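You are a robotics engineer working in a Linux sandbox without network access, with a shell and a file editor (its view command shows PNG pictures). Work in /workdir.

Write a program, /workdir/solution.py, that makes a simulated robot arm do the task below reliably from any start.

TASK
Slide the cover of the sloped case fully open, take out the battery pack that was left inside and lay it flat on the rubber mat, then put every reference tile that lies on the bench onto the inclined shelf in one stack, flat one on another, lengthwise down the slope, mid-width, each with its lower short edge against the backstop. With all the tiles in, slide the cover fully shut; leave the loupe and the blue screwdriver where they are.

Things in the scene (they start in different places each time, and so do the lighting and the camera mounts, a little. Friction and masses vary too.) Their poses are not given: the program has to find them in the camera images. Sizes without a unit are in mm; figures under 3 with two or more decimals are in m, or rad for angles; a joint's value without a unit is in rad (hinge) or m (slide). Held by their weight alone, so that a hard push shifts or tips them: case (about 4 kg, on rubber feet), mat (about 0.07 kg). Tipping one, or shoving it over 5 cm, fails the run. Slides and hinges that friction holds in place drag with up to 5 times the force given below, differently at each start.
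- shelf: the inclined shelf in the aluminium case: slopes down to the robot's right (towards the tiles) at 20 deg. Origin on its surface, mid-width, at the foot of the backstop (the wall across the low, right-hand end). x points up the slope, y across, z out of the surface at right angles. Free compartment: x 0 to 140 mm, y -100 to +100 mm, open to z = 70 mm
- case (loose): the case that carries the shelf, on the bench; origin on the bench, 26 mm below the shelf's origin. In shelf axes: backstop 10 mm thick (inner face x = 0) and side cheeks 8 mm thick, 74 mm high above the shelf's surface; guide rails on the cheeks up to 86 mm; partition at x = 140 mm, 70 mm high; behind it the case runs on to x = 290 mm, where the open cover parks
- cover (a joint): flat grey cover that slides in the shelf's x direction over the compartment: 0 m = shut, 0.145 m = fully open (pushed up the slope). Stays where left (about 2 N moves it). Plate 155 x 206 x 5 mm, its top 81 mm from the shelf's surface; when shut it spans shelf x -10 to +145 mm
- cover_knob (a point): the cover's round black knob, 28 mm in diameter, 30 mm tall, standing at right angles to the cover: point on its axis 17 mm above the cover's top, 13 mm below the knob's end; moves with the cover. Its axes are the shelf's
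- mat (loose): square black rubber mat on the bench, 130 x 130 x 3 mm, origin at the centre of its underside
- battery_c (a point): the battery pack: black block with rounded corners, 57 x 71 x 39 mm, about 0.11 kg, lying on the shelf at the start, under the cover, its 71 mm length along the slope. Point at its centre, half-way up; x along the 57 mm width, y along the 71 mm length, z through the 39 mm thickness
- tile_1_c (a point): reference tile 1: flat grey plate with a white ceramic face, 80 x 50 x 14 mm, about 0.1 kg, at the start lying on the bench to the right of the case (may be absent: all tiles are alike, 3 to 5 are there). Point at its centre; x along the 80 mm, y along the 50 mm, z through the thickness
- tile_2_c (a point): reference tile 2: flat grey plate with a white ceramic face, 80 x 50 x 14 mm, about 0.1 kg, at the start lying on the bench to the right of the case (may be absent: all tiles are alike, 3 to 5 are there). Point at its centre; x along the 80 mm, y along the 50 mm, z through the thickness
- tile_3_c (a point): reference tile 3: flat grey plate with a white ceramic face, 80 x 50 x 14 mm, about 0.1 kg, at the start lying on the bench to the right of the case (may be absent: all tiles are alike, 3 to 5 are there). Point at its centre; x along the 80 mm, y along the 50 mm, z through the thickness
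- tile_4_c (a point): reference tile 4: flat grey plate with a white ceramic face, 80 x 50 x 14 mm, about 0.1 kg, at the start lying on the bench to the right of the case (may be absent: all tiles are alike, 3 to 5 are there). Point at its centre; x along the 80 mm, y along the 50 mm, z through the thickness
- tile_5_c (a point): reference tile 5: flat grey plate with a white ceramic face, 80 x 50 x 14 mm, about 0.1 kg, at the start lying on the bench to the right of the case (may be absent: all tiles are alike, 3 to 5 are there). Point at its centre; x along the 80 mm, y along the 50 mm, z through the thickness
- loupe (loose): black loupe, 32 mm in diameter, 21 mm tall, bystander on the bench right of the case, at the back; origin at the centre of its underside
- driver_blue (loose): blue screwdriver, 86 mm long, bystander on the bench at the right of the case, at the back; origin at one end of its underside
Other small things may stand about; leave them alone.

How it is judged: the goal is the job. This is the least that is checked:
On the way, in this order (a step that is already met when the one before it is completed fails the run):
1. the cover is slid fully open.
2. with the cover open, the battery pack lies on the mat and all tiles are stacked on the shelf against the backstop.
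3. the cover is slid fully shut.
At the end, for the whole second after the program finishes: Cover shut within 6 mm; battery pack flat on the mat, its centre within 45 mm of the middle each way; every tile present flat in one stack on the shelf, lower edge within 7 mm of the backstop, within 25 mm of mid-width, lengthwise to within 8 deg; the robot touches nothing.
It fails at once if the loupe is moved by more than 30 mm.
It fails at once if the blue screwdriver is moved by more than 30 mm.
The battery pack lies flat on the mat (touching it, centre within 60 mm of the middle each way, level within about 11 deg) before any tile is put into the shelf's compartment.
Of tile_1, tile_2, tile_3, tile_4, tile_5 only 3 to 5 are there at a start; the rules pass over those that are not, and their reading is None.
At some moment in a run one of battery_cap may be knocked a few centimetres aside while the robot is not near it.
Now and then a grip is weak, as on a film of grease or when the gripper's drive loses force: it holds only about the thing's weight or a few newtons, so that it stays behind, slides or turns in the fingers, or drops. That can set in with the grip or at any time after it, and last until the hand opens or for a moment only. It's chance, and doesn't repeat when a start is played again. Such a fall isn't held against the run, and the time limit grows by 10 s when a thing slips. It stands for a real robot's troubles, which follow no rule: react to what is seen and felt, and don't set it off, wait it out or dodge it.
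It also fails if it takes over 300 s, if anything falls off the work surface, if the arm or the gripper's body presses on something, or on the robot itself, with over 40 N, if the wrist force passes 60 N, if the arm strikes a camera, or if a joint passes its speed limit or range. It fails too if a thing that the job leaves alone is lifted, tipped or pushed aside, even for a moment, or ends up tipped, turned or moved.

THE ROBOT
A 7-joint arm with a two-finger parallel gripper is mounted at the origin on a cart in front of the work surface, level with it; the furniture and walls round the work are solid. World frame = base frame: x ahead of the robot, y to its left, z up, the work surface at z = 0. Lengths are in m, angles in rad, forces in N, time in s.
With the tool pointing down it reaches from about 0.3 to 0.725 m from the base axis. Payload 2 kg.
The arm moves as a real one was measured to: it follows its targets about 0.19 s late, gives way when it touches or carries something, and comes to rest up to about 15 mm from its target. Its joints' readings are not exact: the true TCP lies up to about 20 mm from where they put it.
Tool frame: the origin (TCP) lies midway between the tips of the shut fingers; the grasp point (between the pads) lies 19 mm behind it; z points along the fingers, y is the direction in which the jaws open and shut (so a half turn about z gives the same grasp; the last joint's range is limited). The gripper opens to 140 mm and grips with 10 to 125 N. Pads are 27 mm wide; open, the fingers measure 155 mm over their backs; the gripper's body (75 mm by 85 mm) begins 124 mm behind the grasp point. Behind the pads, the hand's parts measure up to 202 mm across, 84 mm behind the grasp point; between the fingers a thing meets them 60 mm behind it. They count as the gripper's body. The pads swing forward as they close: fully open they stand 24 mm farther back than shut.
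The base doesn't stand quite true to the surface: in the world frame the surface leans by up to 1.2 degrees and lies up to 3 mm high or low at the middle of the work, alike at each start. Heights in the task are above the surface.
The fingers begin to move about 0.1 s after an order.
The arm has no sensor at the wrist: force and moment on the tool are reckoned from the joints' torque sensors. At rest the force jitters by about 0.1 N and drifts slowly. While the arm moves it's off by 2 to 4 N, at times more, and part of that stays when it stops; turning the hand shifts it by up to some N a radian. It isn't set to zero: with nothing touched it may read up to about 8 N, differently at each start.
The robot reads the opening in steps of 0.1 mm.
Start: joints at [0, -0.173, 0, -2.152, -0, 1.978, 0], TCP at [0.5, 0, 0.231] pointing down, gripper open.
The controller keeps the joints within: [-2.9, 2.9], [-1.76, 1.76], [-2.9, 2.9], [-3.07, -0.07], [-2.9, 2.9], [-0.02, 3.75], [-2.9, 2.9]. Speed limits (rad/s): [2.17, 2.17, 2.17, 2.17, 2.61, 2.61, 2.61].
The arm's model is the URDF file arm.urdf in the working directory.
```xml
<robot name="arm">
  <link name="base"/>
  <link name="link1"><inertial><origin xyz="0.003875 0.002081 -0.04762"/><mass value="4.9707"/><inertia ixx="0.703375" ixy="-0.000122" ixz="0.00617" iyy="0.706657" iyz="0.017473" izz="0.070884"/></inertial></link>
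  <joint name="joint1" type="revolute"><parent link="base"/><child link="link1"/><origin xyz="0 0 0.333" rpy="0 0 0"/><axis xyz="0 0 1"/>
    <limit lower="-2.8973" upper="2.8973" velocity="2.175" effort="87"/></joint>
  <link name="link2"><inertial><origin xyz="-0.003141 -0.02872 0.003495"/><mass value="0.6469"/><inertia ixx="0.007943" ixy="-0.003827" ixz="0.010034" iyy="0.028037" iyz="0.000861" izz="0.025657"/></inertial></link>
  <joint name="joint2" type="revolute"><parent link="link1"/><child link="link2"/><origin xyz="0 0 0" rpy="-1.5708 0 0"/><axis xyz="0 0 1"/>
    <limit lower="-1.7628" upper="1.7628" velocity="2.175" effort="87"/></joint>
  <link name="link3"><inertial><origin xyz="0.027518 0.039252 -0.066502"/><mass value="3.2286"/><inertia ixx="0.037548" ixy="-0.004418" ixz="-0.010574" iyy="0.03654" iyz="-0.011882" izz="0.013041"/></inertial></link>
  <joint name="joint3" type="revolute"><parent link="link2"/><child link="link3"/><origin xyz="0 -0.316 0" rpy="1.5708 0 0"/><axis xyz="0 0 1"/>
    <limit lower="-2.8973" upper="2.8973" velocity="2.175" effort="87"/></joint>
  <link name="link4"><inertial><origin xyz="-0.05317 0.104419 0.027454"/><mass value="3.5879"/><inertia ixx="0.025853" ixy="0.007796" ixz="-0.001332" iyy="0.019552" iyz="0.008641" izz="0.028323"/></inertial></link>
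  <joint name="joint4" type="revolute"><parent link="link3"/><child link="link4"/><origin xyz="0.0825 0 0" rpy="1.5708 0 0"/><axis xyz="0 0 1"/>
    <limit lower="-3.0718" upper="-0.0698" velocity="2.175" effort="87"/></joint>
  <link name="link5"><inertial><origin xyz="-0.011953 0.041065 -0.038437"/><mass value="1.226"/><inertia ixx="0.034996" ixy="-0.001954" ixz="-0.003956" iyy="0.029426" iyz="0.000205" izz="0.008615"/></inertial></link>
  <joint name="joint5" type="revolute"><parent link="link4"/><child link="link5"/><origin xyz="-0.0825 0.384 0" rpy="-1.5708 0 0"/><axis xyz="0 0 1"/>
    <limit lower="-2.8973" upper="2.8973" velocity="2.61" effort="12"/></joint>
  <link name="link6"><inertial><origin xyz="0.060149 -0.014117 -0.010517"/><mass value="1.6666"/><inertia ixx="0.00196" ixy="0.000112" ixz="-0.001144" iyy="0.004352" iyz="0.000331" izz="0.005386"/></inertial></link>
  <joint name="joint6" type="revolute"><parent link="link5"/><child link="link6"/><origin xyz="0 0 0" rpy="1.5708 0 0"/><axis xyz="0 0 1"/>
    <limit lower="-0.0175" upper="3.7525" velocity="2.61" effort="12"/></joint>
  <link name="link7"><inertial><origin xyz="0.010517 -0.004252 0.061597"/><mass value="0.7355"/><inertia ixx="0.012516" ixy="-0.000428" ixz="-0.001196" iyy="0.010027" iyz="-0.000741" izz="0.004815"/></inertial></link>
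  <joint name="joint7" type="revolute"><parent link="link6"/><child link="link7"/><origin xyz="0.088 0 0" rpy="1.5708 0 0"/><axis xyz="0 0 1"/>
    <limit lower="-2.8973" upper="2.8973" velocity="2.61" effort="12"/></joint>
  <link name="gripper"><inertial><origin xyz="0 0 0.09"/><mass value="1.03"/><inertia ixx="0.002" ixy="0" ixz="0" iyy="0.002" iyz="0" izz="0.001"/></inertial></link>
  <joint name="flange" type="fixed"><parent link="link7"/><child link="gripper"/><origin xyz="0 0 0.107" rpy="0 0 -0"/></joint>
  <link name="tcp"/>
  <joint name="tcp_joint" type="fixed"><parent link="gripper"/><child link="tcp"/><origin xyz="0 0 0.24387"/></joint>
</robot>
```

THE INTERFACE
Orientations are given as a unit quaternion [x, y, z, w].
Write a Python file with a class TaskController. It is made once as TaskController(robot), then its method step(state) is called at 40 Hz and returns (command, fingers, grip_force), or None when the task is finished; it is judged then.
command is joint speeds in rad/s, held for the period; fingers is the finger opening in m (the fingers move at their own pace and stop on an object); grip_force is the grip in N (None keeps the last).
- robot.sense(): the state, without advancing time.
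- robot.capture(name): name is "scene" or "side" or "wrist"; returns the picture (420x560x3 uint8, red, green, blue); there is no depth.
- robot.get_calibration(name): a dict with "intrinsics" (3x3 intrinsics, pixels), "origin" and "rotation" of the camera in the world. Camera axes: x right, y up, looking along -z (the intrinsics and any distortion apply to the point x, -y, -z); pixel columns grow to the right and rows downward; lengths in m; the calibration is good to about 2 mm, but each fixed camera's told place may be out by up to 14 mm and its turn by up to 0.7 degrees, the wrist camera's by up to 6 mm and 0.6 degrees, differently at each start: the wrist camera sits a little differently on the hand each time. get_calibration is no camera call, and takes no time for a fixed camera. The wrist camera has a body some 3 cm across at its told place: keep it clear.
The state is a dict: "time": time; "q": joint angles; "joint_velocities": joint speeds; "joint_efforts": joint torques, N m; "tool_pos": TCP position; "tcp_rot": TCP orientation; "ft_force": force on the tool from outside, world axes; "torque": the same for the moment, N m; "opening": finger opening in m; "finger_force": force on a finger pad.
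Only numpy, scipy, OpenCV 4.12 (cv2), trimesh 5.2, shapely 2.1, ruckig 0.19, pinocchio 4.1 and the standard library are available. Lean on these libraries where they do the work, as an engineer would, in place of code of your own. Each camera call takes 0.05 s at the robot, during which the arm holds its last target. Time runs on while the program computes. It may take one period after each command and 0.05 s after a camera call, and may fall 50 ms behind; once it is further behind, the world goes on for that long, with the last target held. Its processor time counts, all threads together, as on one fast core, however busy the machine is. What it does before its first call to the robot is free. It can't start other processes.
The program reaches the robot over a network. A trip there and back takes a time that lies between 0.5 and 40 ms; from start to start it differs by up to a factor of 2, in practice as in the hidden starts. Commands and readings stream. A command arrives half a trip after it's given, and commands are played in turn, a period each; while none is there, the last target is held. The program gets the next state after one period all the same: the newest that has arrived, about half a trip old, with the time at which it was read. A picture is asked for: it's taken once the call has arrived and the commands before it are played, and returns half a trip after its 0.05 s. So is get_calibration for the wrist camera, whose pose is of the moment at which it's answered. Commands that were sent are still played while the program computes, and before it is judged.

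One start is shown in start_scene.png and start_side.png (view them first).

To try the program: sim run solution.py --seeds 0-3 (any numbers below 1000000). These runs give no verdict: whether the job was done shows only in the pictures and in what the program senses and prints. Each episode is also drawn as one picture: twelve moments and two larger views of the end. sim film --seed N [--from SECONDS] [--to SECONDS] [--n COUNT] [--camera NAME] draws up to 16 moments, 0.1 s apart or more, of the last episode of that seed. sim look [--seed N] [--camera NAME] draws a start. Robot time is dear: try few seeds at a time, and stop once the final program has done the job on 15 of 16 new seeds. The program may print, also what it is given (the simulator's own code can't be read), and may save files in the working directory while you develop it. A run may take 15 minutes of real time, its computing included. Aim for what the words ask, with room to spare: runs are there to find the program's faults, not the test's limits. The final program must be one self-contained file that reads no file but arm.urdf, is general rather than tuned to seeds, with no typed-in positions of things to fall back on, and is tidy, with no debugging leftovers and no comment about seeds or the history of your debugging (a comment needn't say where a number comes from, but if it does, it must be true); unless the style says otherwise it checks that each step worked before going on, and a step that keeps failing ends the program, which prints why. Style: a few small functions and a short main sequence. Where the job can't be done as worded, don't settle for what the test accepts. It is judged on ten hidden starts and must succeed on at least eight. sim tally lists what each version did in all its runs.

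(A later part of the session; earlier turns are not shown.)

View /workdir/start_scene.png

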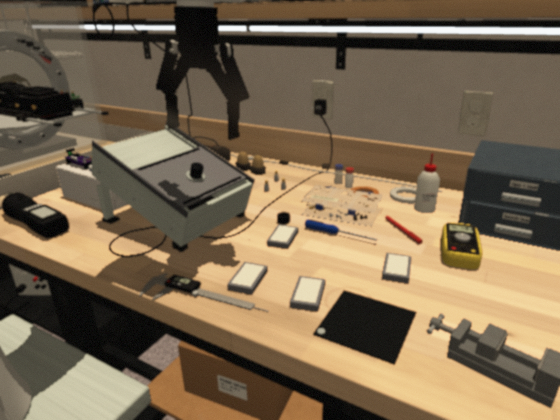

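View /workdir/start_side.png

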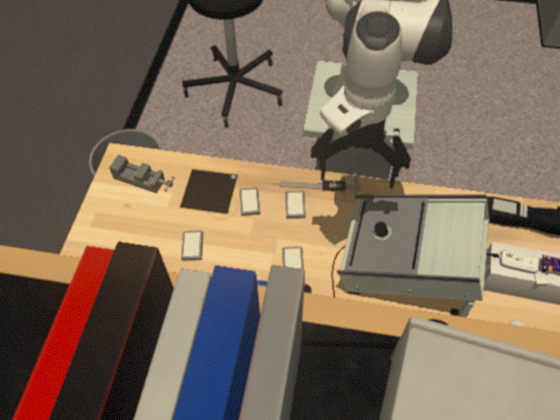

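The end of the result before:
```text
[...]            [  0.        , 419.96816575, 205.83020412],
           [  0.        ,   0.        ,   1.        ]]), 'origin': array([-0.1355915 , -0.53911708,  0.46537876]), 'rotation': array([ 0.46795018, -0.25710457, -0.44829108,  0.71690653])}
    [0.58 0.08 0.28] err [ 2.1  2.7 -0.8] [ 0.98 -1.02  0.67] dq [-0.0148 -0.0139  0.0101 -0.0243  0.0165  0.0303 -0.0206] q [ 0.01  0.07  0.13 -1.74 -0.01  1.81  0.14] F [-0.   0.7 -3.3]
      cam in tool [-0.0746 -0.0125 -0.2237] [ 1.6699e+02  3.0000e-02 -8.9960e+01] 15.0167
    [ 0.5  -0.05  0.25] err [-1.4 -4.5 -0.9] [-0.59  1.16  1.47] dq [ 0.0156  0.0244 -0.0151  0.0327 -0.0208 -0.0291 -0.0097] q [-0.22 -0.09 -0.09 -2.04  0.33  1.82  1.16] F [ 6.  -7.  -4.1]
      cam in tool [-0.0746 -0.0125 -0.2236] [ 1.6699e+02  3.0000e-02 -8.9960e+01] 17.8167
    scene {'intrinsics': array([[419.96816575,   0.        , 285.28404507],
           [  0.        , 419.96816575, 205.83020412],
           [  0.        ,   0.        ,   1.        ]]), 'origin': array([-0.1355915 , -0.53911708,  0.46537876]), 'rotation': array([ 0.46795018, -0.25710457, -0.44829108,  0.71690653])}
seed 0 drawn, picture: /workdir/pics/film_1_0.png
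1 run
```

```bash
cd /workdir; cat > t.py <<'E'
import pickle,glob,cv2,numpy as np
from ex1 import *
np.set_printoptions(linewidth=200,suppress=True)
log,v=pickle.load(open(glob.glob('d/ex1*')[0],'rb'))
ims=[x[1][...,::-1] for x in v]
cv2.imwrite('a.png',np.vstack([np.hstack(ims[i:i+3]) for i in range(0,12,3)]))
for st,q in log[:300:4]:
    print(round(st['time'],3),np.round(fk(q)[0]*1000),np.round((st['tool_pos']-fk(q)[0])*1000,1),np.round((st['q']-q)*1000),np.round(st['ft_force'],1),round(st['opening'],4))
E
python t.py
```

View /workdir/a.png

```text
0.0 [501.   0. 232.] [-0. -0.  0.] [0. 0. 0. 0. 0. 0. 0.] [ 1.7  1.2 -1.9] 0.14
0.25 [501.  -1. 232.] [-0.1  0.5  0.1] [ 0. -0.  1. -0.  0. -0.  1.] [ 1.6  1.  -1.9] 0.14
0.35 [502.  -4. 231.] [-0.9  3.8  0.6] [ 3. -3.  4. -2.  1. -1.  7.] [ 1.6  0.8 -1.8] 0.14
0.45 [503. -12. 230.] [-2.9 11.3  1.9] [ 10. -10.  12.  -6.   2.  -4.  21.] [ 1.4  0.9 -2.1] 0.14
0.55 [507. -24. 228.] [-6.  21.9  3.9] [ 22. -22.  20. -14.   4.  -8.  44.] [ 1.1  2.1 -2.5] 0.14
0.65 [511. -42. 225.] [-10.5  33.    6. ] [ 34. -39.  28. -26.   6. -14.  66.] [ 1.7  3.6 -1. ] 0.14
0.75 [516. -63. 222.] [-15.2  42.1   7.9] [ 43. -57.  33. -42.   7. -19.  83.] [ 1.1  4.3 -2.9] 0.14
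0.85 [522. -88. 218.] [-18.   48.1   9.5] [ 50. -74.  34. -57.   7. -20.  93.] [ 2.3  2.7 -1.7] 0.14
0.95 [ 528. -112.  214.] [-19.4  50.8  10.4] [ 54. -87.  32. -72.   4. -17.  97.] [ 0.7  2.4 -1.9] 0.14
1.05 [ 534. -137.  210.] [-20.   50.   10.5] [ 55. -95.  26. -83.   0. -13.  95.] [ 1.3  2.5 -3.5] 0.14
1.15 [ 540. -158.  207.] [-19.9  45.9   9.9] [ 54. -97.  18. -89.  -4.  -9.  89.] [ 1.4  1.5 -2.7] 0.14
1.25 [ 544. -176.  204.] [-19.   39.    8.8] [ 50. -92.  10. -88.  -9.  -5.  78.] [ 1.   0.5 -1.1] 0.14
1.35 [ 547. -188.  202.] [-17.5  30.    7.1] [ 44. -79.   1. -79. -12.  -3.  64.] [ 0.8  0.5 -2.7] 0.14
1.45 [ 549. -196.  201.] [-15.2  20.1   5.1] [ 36. -62.  -6. -64. -14.  -3.  49.] [ 1.5  1.3 -2.8] 0.14
1.55 [ 550. -199.  200.] [-12.3  10.7   3. ] [ 29. -43. -12. -45. -14.  -2.  34.] [ 0.6  1.7 -3.1] 0.14
1.65 [ 550. -200.  200.] [-9.5  3.4  1.2] [ 26. -26. -19. -29. -14.  -2.  23.] [ 3.7  2.7 -4.1] 0.14
1.75 [ 550. -200.  200.] [-7.5 -0.3  0.3] [ 20. -16. -19. -19. -14.  -2.  18.] [ 1.7  2.8 -4.4] 0.14
1.85 [ 550. -200.  200.] [-6.2 -0.8  0.1] [ 18. -12. -17. -15. -14.  -2.  18.] [ 1.9  2.1 -3.5] 0.14
1.95 [ 550. -200.  200.] [-5.4 -0.1  0.5] [ 18. -12. -15. -13. -14.  -2.  18.] [ 2.3  3.  -3.9] 0.14
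2.05 [ 550. -200.  200.] [-4.9  0.4  0.8] [ 18. -12. -14. -13. -14.  -2.  18.] [ 2.1  3.2 -4.5] 0.14
2.15 [ 550. -200.  200.] [-4.7  0.5  0.9] [ 18. -12. -14. -12. -14.  -2.  18.] [ 1.5  3.2 -5.1] 0.14
2.25 [ 550. -200.  200.] [-4.7  0.5  0.9] [ 18. -12. -14. -12. -14.  -2.  18.] [ 1.4  3.2 -5.1] 0.14
2.35 [ 550. -200.  200.] [-4.7  0.5  0.9] [ 18. -12. -14. -12. -14.  -2.  18.] [ 1.4  3.1 -5.1] 0.14
2.508 [ 550. -200.  200.] [-4.7  0.4  0.9] [ 22. -12. -17. -12. -13.  -2.  17.] [ 1.3  3.1 -5.2] 0.14
2.608 [ 550. -200.  199.] [-4.3  0.   2. ] [ 27. -11. -24.  -8. -13.  -5.  16.] [ 1.7  3.  -5.4] 0.1301
2.708 [ 548. -198.  196.] [-2.8 -1.1  5.2] [ 29.  -8. -27.   4. -12. -14.  14.] [ 1.5  2.7 -5.5] 0.1052
2.808 [ 546. -196.  190.] [-0.2 -3.2 11. ] [ 28.  -2. -28.  27. -10. -32.  11.] [ 1.1  2.1 -4.9] 0.0813
2.908 [ 542. -192.  180.] [ 3.2 -5.9 18.3] [ 26.   7. -29.  58.  -9. -57.   6.] [ 2.4  1.  -2.5] 0.08
3.008 [ 537. -187.  169.] [ 7.2 -8.8 24.7] [ 23.  15. -30.  85.  -8. -78.  -0.] [ 0.9  1.6 -2.4] 0.08
3.108 [ 531. -181.  155.] [ 11.1 -11.4  28.5] [ 21.  22. -30. 106.  -7. -92.  -7.] [ 2.3  1.4 -2.2] 0.08
3.208 [ 525. -175.  140.] [ 14.  -13.2  29.7] [ 19.  27. -30. 118.  -6. -99. -15.] [ 1.4  0.8 -1.8] 0.08
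3.308 [ 519. -169.  125.] [ 15.7 -14.   28.6] [  18.   31.  -30.  121.   -5. -101.  -21.] [ 1.   0.7 -3.3] 0.08
3.408 [ 513. -163.  111.] [ 16.  -13.7  25.9] [ 17.  32. -29. 117.  -5. -98. -24.] [-0.4  2.1 -2.7] 0.08
3.508 [ 508. -158.  100.] [ 15.  -12.3  21.8] [ 16.  31. -27. 107.  -4. -90. -24.] [ 1.3  2.6 -2.6] 0.08
3.608 [ 504. -154.   90.] [ 12.9 -10.2  16.7] [ 16.  30. -25.  91.  -4. -78. -22.] [ 0.8  0.2 -4.8] 0.08
3.708 [ 502. -152.   84.] [10.  -7.6 11. ] [ 17.  28. -22.  74.  -4. -63. -20.] [ 1.6  1.6 -2.6] 0.08
3.808 [ 500. -150.   81.] [ 6.9 -5.   5.4] [ 18.  27. -21.  57.  -4. -48. -17.] [ 1.2  0.4 -2.6] 0.08
3.908 [ 500. -150.   80.] [ 4.2 -2.8  0.7] [ 19.  27. -20.  43.  -4. -35. -15.] [ 1.2  1.8 -2.6] 0.08
4.008 [ 500. -150.   80.] [ 2.5 -1.4 -2. ] [ 20.  26. -19.  34.  -3. -27. -13.] [ 0.2  2.7 -2. ] 0.08
4.108 [ 500. -150.   80.] [ 1.9 -0.9 -2.5] [ 19.  25. -17.  31.  -3. -25. -13.] [ 0.6  3.1 -1.9] 0.08
4.208 [ 500. -150.   80.] [ 2.  -1.2 -1.8] [ 18.  24. -17.  30.  -3. -25. -13.] [ 1.1  3.5 -2.5] 0.08
4.308 [ 500. -150.   80.] [ 2.3 -1.4 -1.1] [ 18.  22. -17.  30.  -3. -25. -13.] [ 1.9  2.4 -3.6] 0.08
4.408 [ 500. -150.   80.] [ 2.3 -1.6 -0.7] [ 17.  21. -17.  30.  -3. -25. -13.] [ 0.6  2.3 -4.4] 0.08
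4.508 [ 500. -150.   80.] [ 2.3 -1.6 -0.7] [ 17.  21. -17.  30.  -3. -25. -13.] [ 0.9  2.1 -4. ] 0.08
4.608 [ 500. -150.   80.] [ 2.2 -1.5 -0.7] [ 17.  21. -17.  30.  -3. -25. -13.] [ 0.6  2.2 -3.9] 0.08
4.708 [ 500. -150.   80.] [ 2.2 -1.4 -0.8] [ 17.  21. -17.  30.  -3. -25. -13.] [ 0.6  2.1 -3.7] 0.08
4.858 [ 500. -150.   80.] [ 2.2 -1.4 -0.9] [ 19.  21. -18.  29.  -3. -25. -11.] [ 0.5  2.  -3.9] 0.08
4.958 [ 500. -150.   81.] [ 2.2 -1.4 -1.8] [ 20.  23. -20.  29.  -3. -22.   0.] [ 0.4  2.2 -4.3] 0.0577
5.058 [ 500. -150.   83.] [ 2.3 -1.2 -3.9] [ 22.  26. -20.  27.  -3. -17.  29.] [ 0.8  1.7 -3.9] 0.05
5.158 [ 500. -150.   87.] [ 2.8 -0.6 -6.9] [ 23.  31. -21.  24.  -3.  -8.  74.] [-0.9  0.8 -3.5] 0.05
5.258 [ 500. -150.   92.] [  3.9  -0.  -10.7] [ 25.  37. -21.  19.  -2.   6. 119.] [ 0.2  0.3 -2.7] 0.05
5.358 [ 500. -150.  100.] [  5.4  -0.  -14.7] [ 25.  42. -21.  12.  -2.  24. 164.] [-0.2  2.1 -3. ] 0.05
5.458 [ 500. -150.  108.] [  7.6  -0.5 -18.5] [ 25.  46. -20.   4.  -2.  46. 205.] [-0.6  1.8 -3.9] 0.05
5.558 [ 500. -150.  118.] [  8.1  -0.8 -22.3] [ 24.  48. -19.  -7.  -2.  64. 240.] [-1.6  2.2 -4. ] 0.05
5.658 [ 500. -150.  129.] [  7.   -0.5 -25. ] [ 22.  47. -18. -16.  -2.  73. 268.] [-0.6  0.7 -3.8] 0.05
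5.758 [ 500. -150.  140.] [  6.3  -0.4 -26.1] [ 20.  44. -16. -22.  -2.  77. 287.] [-3.4  3.4 -5.1] 0.05
5.858 [ 500. -150.  151.] [  6.1  -0.3 -25.8] [ 18.  40. -14. -26.  -2.  77. 295.] [-1.6  1.1 -3.2] 0.05
5.958 [ 500. -150.  162.] [  6.1  -0.2 -24.6] [ 16.  36. -12. -27.  -1.  75. 293.] [-4.  -0.8 -2.2] 0.05
6.058 [ 500. -150.  172.] [  6.   -0.1 -22.9] [ 14.  31. -10. -28.  -1.  71. 279.] [-3.9  0.8 -4.2] 0.05
6.158 [ 500. -150.  180.] [  5.9  -0.  -20.6] [ 12.  27.  -8. -27.  -1.  66. 256.] [-6.   0.6 -4.1] 0.05
6.258 [ 500. -150.  188.] [  5.8   0.  -17.9] [ 10.  22.  -7. -25.  -1.  60. 224.] [-5.6 -1.  -4.7] 0.05
6.358 [ 500. -150.  193.] [  5.8   0.1 -14.9] [  9.  18.  -6. -22.  -0.  53. 186.] [-5.5 -2.6 -2.7] 0.05
6.458 [ 500. -150.  197.] [  5.8   0.1 -11.8] [  9.  14.  -5. -18.  -0.  45. 145.] [-6.9 -1.7 -2.8] 0.05
6.558 [ 500. -150.  199.] [ 5.8  0.1 -8.8] [  9.  11.  -5. -14.  -0.  38. 104.] [-7.6 -2.6 -3.9] 0.05
6.658 [ 500. -150.  200.] [ 5.9  0.1 -6.3] [ 10.   9.  -6. -10.  -0.  32.  67.] [-6.2 -1.5 -3.2] 0.05
6.758 [ 500. -150.  200.] [ 6.   0.1 -4.7] [11.  8. -7. -7. -0. 28. 40.] [-7.9 -2.1 -4. ] 0.05
6.858 [ 500. -150.  200.] [ 6.1  0.  -4.1] [11.  8. -7. -5. -0. 27. 25.] [-7.9 -2.2 -4.7] 0.05
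6.958 [ 500. -150.  200.] [ 6.   0.1 -4.2] [11.  8. -7. -5. -0. 26. 19.] [-8.1 -2.4 -3.7] 0.05
7.058 [ 500. -150.  200.] [ 6.   0.1 -4.2] [11.  8. -7. -5. -0. 26. 17.] [-8.2 -2.5 -4.2] 0.05
7.158 [ 500. -150.  200.] [ 5.9  0.1 -4.2] [11.  8. -7. -5. -0. 26. 16.] [-8.1 -2.3 -3.8] 0.05
7.258 [ 500. -150.  200.] [ 5.9  0.1 -4.2] [11.  8. -7. -5. -0. 26. 15.] [-7.9 -2.1 -4.1] 0.05
7.358 [ 500. -150.  200.] [ 5.9  0.1 -4.2] [11.  8. -7. -5. -0. 26. 15.] [-7.9 -2.3 -4.2] 0.05
7.458 [ 500. -150.  200.] [ 5.9  0.1 -4.2] [11.  8. -7. -5. -0. 26. 15.] [-7.8 -2.4 -4.2] 0.05
7.608 [ 500. -150.  200.] [ 5.9  0.  -4.2] [11.  8. -8. -5. -1. 26. 15.] [-7.7 -2.3 -4.2] 0.05
7.708 [ 500. -149.  200.] [ 5.9 -1.2 -4.6] [12.  8. -9. -6. -4. 28. 16.] [-7.6 -2.2 -4.3] 0.0401
```

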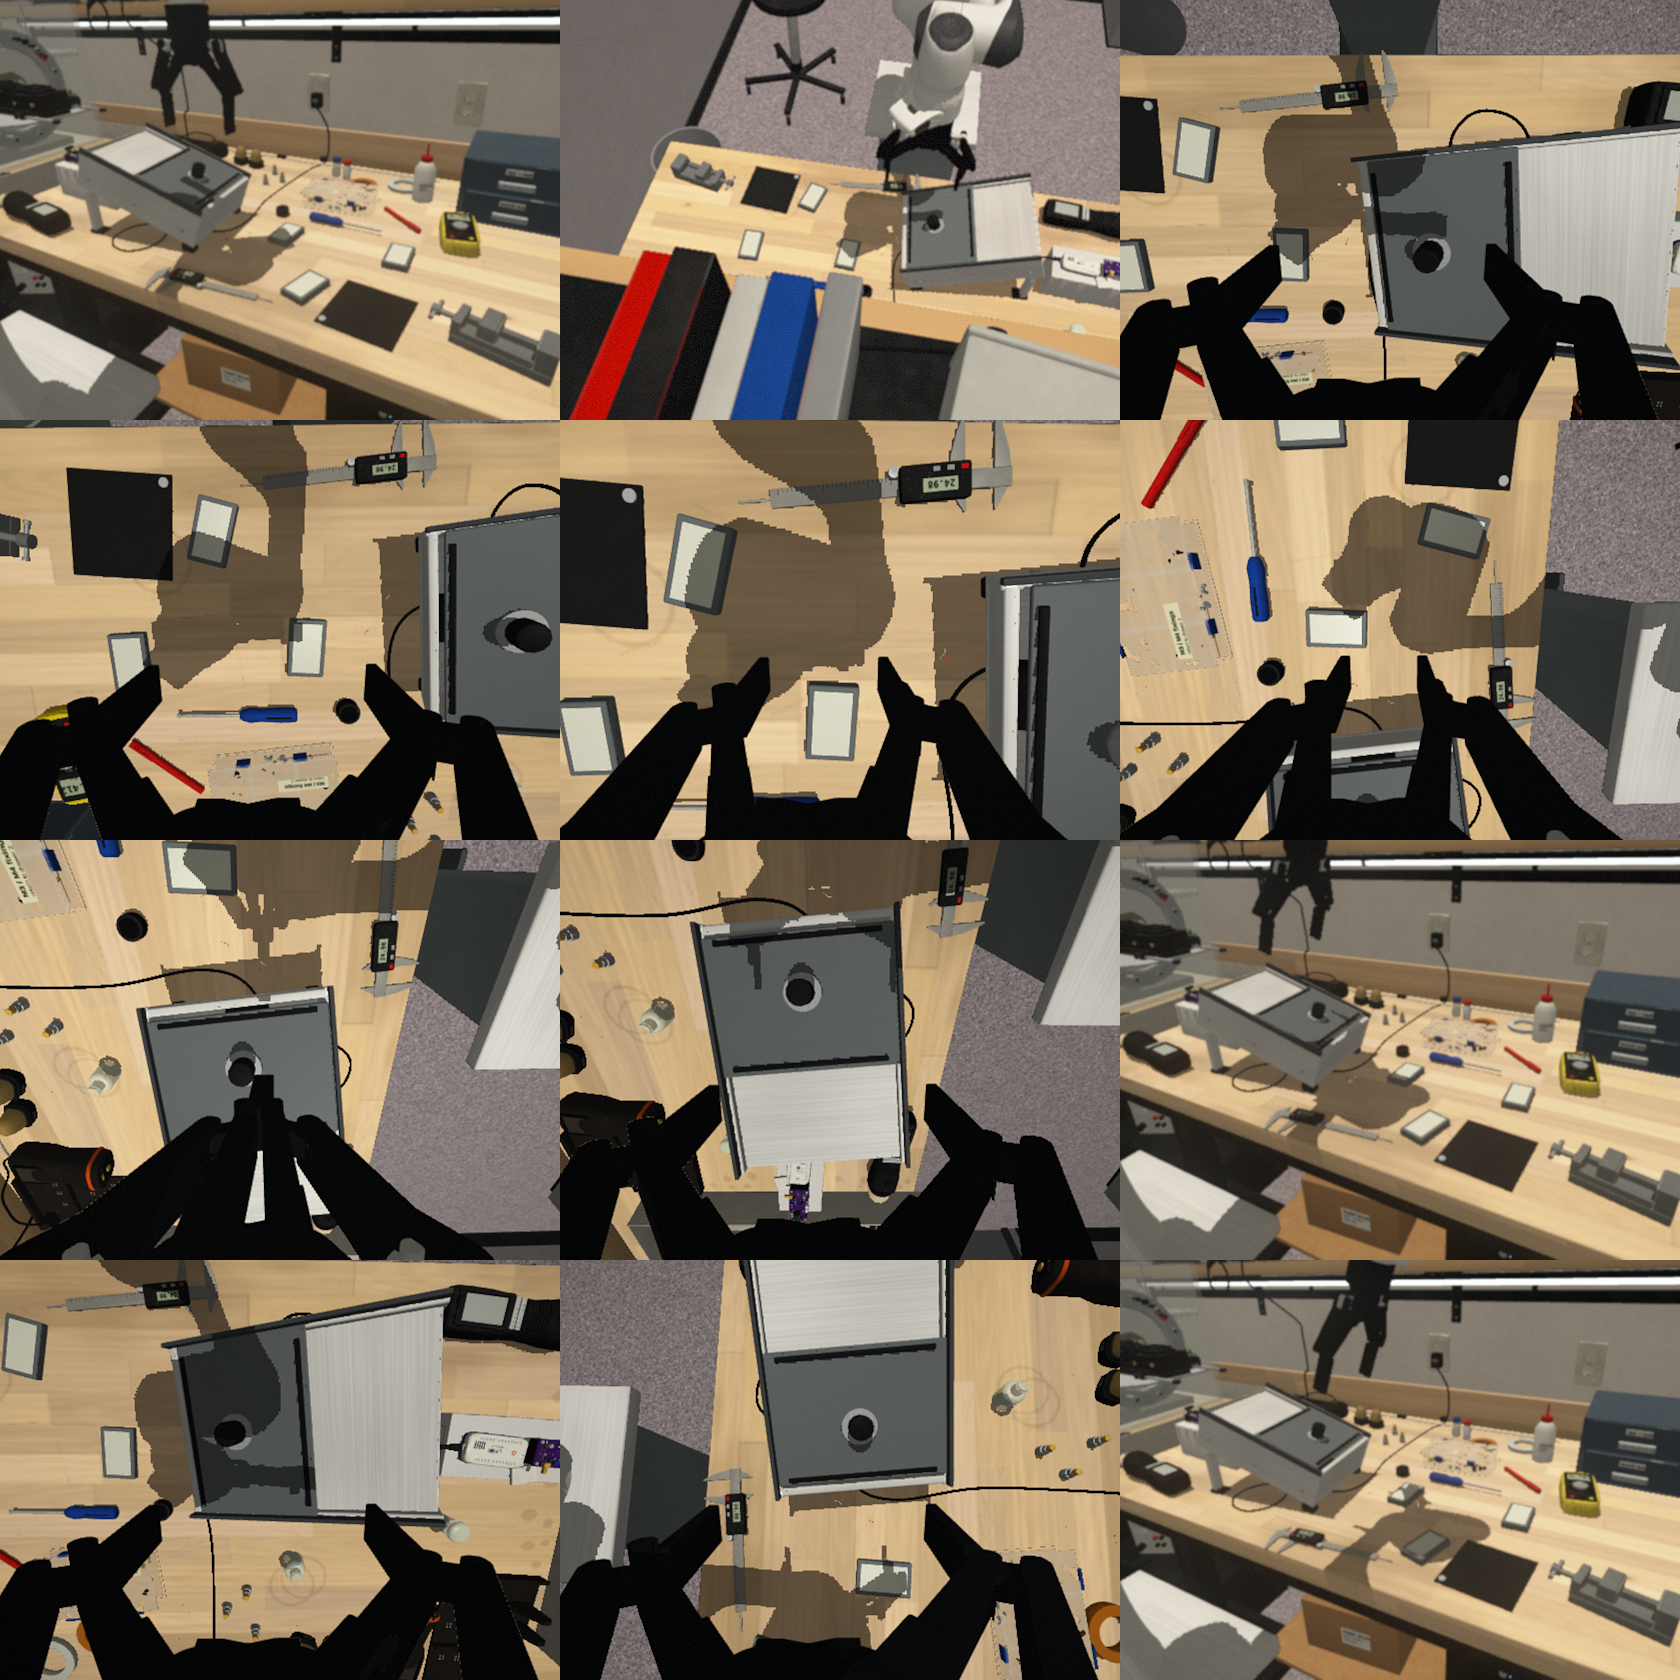

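```bash
cd /workdir; cat > t.py <<'E'
import pickle,glob,cv2,numpy as np
from ex1 import *
from scipy.optimize import least_squares
np.set_printoptions(linewidth=200,suppress=True,precision=4)
log,v=pickle.load(open(glob.glob('d/ex1*')[0],'rb'))
def proj(c,P):
    R=Rot.from_quat(c['rotation']).as_matrix()@np.diag([1,-1,-1]); u=(P-c['origin'])@R@c['intrinsics'].T; return u[...,:2]/u[...,2:]
def shelf(x): 
    R=rz(90+x[3])@Rot.from_euler('y',-20,degrees=True).as_matrix(); return R,x[:3]
obs=[(7,(-10,-108,86),(132,84)),(7,(-10,108,86),(339,62)),(7,(290,-108,86),(177,338)),(7,(290,108,86),(351,326)),(10,(-10,108,86),(217,240)),(10,(-10,-108,86),(393,224)),(9,(-10,108,86),(163,83)),(9,(290,108,86),(451,32))]
def res(x):
    R,p=shelf(x); return np.concatenate([proj(v[i][2],R@np.array(P)/1000+p)-u for i,P,u in obs[:4]])
r=least_squares(res,[.55,.05,.026,0]); print(r.x,r.fun)
R,p=shelf(r.x)
X,Y=np.meshgrid(np.arange(-30,310,.25),np.arange(130,-130,-.25))
u=proj(v[7][2],np.stack([X,Y,X*0+84],-1)/1000@R.T+p).astype('f4')
im=cv2.remap(v[7][1][...,::-1].copy(),u,None,cv2.INTER_CUBIC)
cv2.imwrite('a.png',(255*(im/255)**.6).astype('u1'))
out=[]
for i,o,b in((3,.07,.024),(4,.04,.0063),(5,.025,.002)):
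    p,R=fk(v[i][3]['q']); im=cv2.resize((255*(v[i][1][...,::-1]/255)**.5).astype('u1'),None,fx=4,fy=4,interpolation=cv2.INTER_CUBIC)
    for sx in(-1,1):
      for sy in(-1,1):
        for t in (0,.0075):
          for z in (0,.03,.06):
            u=proj(v[i][2],p+R@[sx*.0135,sy*(o+t),-b-z]); cv2.circle(im,tuple(int(a) for a in u*4+1.5),2,(0,0,255) if t==0 else (0,255,0),-1)
    out.append(im[880:1360,300:1800])
cv2.imwrite('b.png',np.vstack(out))
# arm model
from scipy.signal import savgol_filter as sg
t=np.array([s['time'] for s,_ in log]); q=np.array([s['q'] for s,_ in log]); qt=np.array([a for _,a in log]); qd=np.array([s['joint_velocities'] for s,_ in log]); qdd=sg(qd,7,2,deriv=1,delta=DT,axis=0)
G=M.getFrameId('gripper')
Js=np.array([pin.computeFrameJacobian(M,D,a,G,pin.LOCAL_WORLD_ALIGNED).copy() for a in q]); Ms=np.array([pin.crba(M,D,a).copy() for a in q])
def res(x,d):
    e=np.roll(qt,d,0)-q
    Kx=np.repeat(x[:2],3); Dx=np.repeat(x[2:4],3)
    tau=np.einsum('nji,nj->ni',Js,Kx*np.einsum('nij,nj->ni',Js,e)-Dx*np.einsum('nij,nj->ni',Js,qd))+np.array([40,30,50,25,35,25,10])*e-x[4:11]*qd-x[11:18]*np.sign(qd)-np.einsum('nij,nj->ni',Ms,qdd)-x[18:25]
    return tau[5:][abs(qd[5:])>.02]
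for d in (0,1,2,3):
    r=least_squares(res,np.r_[400,15,37,2,4,6,5,5,3,2,1,np.ones(7),np.zeros(7)],args=(d,)); print(d,r.fun.std(),r.x.round(2))
print(q[85:91].std(0))
E
python t.py
```

View /workdir/a.png

View /workdir/b.png

```text
[0.5358 0.0128 0.0369 6.4636] [ 0.5232  0.1576 -0.5406 -0.7965  0.4782 -0.8403 -0.4128  1.5855]
0 0.18219778011963284 [176.74  -1.29  22.32  -0.4    9.33   7.22   8.95   6.86   6.64   3.99   2.11   0.61   0.86   0.58   0.71   0.57   0.52   0.12  -0.22  -0.11  -0.01  -0.28   0.04  -0.09   0.01]
1 0.14097261367224906 [237.9    2.96  27.38   0.38   8.29   7.16   8.19   6.36   5.72   3.26   1.84   0.63   0.9    0.56   0.73   0.64   0.59   0.18  -0.21  -0.16  -0.    -0.28   0.06  -0.09   0.02]
2 0.10096143475963651 [319.97   9.52  32.25   1.28   7.06   7.25   7.32   5.79   4.74   2.48   1.56   0.69   0.96   0.54   0.77   0.75   0.69   0.27  -0.21  -0.22  -0.01  -0.28   0.09  -0.1    0.03]
3 0.08791587382022946 [418.21  15.67  35.34   1.79   5.52   7.36   6.15   5.14   3.77   1.68   1.31   0.78   1.05   0.52   0.85   0.85   0.79   0.35  -0.23  -0.29  -0.01  -0.29   0.12  -0.1    0.04]
[0. 0. 0. 0. 0. 0. 0.]
```

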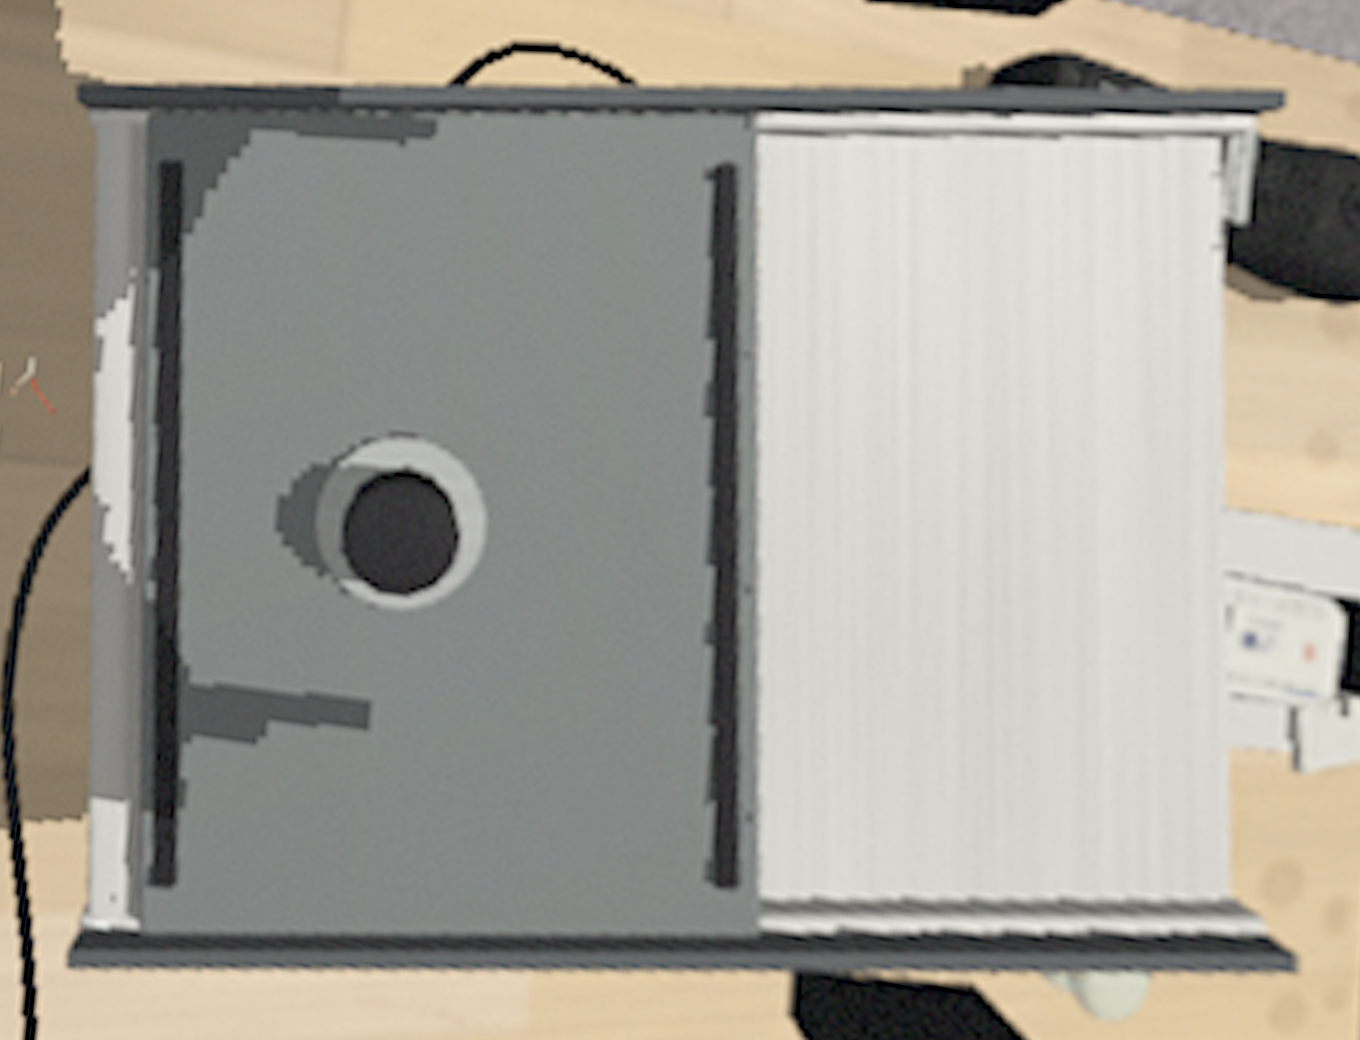

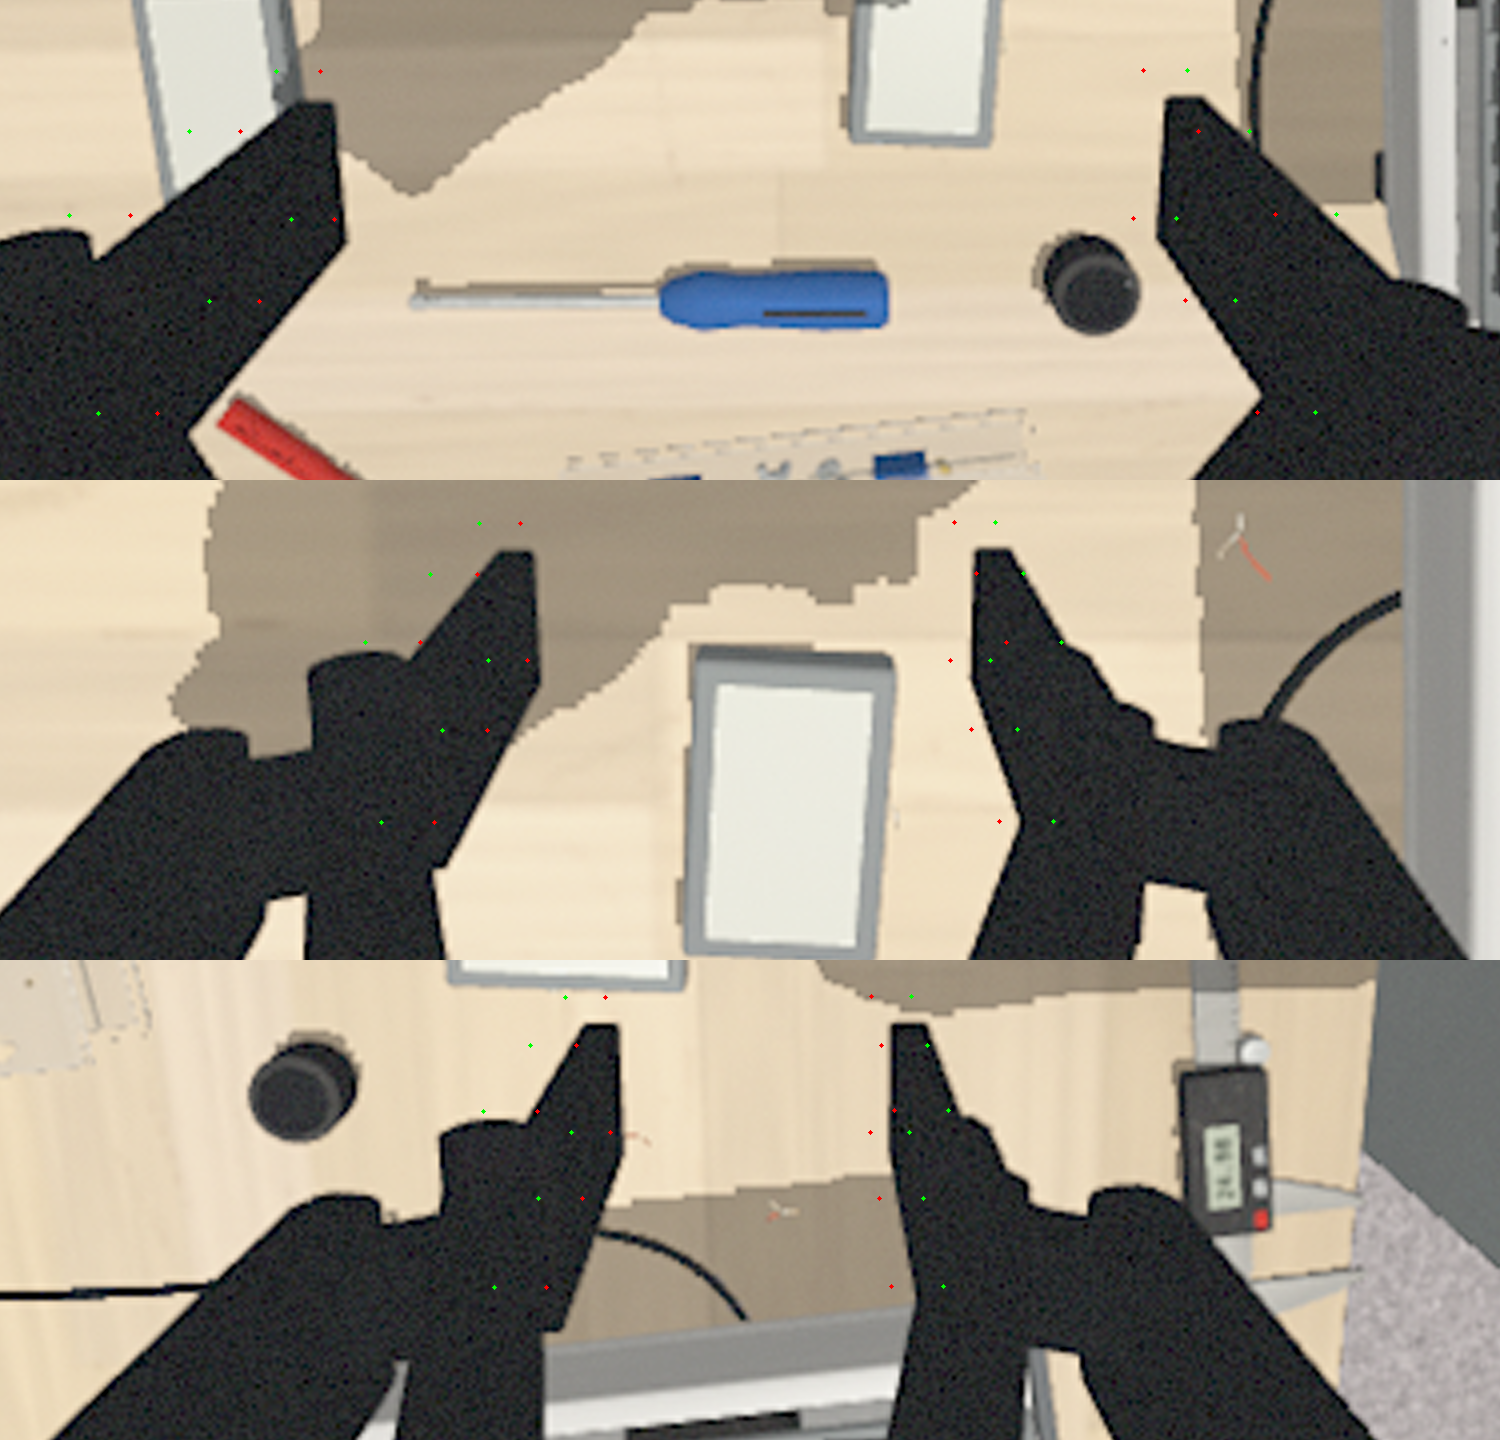

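```bash
cd /workdir; cat > servo.py <<'E'
from ex1 import *
np.set_printoptions(linewidth=200,suppress=True,precision=1)
G=M.getFrameId('gripper'); KQ=np.array([40,30,50,25,35,25,10.]); FR=np.array([.78,1.05,.52,.85,.85,.79,.35])
def KD(q):
    J=pin.computeFrameJacobian(M,D,q,G,pin.LOCAL_WORLD_ALIGNED)
    return J.T@np.diag([400]*3+[15]*3)@J+np.diag(KQ), J.T@np.diag([37]*3+[2]*3)@J+np.diag([5.5,7.3,6.1,5.1,3.7,1.9,1.3])
def run(lag,ff,ki,ke,fs,delay,nd=4,v0=.01):
    q=np.array([0,-.173,0,-2.152,0,1.978,0.]); qd=q*0; ref=q.copy(); R0=fk(q)[1]; hist=[q.copy()]*10; cm=[q.copy()]*10; I=q*0; out=[]
    bias=np.array([-.23,-.29,0,-.29,.12,-.1,.04]); Rc=rx(20)@rz(-90)@R0
    for p,R,T in [([.55,-.2,.08],R0,1.8),([.555,-.205,.015],R0,1),([.555,-.205,.019],R0,.4),([.555,-.205,.06],R0,.8),([.53,0,.14],Rc,2.2),([.53,.03,.05],Rc,1.2),([.53,.02,.046],Rc,.6)]:
        p0,Ra=fk(ref); w=pin.log3(R@Ra.T); n=int(T/DT); es=[]
        for i in range(1,n+61):
            u=min(1,i/n); u=u**3*(10-15*u+6*u*u)
            new=ik(ref,p0+u*(np.array(p)-p0),pin.exp3(u*w)@Ra) if i<=n else ref; v=(new-ref)/DT; ref=new; hist.append(ref)
            e=hist[-nd]-q; K,Dm=KD(ref)
            I=np.clip(I+ki*e*DT,-.04,.04)
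            c=ref+lag*v+I+np.linalg.solve(K,ff*FR*np.tanh((v+ke*e)/v0))
            cm.append(c); c=cm[-delay]; Mm=pin.crba(M,D,q).copy()+.1*np.eye(7); h=DT/5; A=Mm+h*Dm
            for _ in range(5):
                b=Mm@qd+h*(K@(c-q)-bias)
                for _ in range(5):
                    for j in range(7):
                        r=b[j]-A[j]@qd+A[j,j]*qd[j]; qd[j]=np.sign(r)*max(0,abs(r)-h*fs*FR[j])/A[j,j]
                q=q+h*qd
            es.append(np.linalg.norm(fk(q)[0]-fk(hist[-nd+1])[0])*1000)
        out.append([max(es),es[n+4],es[n+12],es[n+24],max(es[-20:])])
    return np.array(out)
if __name__=='__main__':
  for a in [(.13,0,3,0),(.13,.8,2,0),(.13,.8,2,1),(.13,.8,2,2),(.13,.8,3,.5),(.13,.6,3,1),(.16,.8,2,1),(.1,.8,2,1),(.13,.8,1,1)]:
    print(a,*[run(*a,fs,d).mean(0) for fs,d in((1,3),(.6,4),(1.4,3))])
E
time python servo.py
```

```text
(0.13, 0, 3, 0) [7.9 4.  3.9 3.4 2.5] [9.  5.6 4.7 3.  1.6] [9.1 4.6 4.2 3.9 2.8]
(0.13, 0.8, 2, 0) [7.  4.6 4.2 3.5 2.3] [6.7 5.1 3.5 3.1 1.7] [7.8 4.4 4.  3.  2.1]
(0.13, 0.8, 2, 1) [7.  4.2 3.9 3.  2.1] [6.7 3.9 3.3 2.6 1.3] [8.  4.4 3.6 2.6 2.1]
(0.13, 0.8, 2, 2) [7.1 4.  3.7 3.  2.2] [6.6 3.6 3.5 2.  1.1] [7.7 4.1 3.2 2.5 2. ]
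(0.13, 0.8, 3, 0.5) [7.1 4.3 4.4 3.1 1.5] [7.  4.1 4.8 3.6 1.7] [7.8 4.3 3.9 2.9 2.1]
(0.13, 0.6, 3, 1) [7.2 4.2 4.  2.9 1.5] [7.5 4.2 4.7 3.1 1.4] [7.6 3.7 3.5 2.9 1.9]
(0.16, 0.8, 2, 1) [9.1 5.2 5.4 4.2 2.6] [7.9 3.9 5.  3.3 1.6] [8.4 4.8 4.1 3.  2. ]
(0.1, 0.8, 2, 1) [6.4 4.1 2.8 2.4 1.7] [7.1 5.  1.8 2.1 1. ] [7.9 4.7 3.7 3.2 2.3]
(0.13, 0.8, 1, 1) [6.4 3.7 2.8 2.6 2.1] [6.5 4.  2.2 2.2 1.8] [7.3 4.1 3.4 3.2 2.7]

real	0m12.040s
user	0m12.584s
sys	0m0.032s
```

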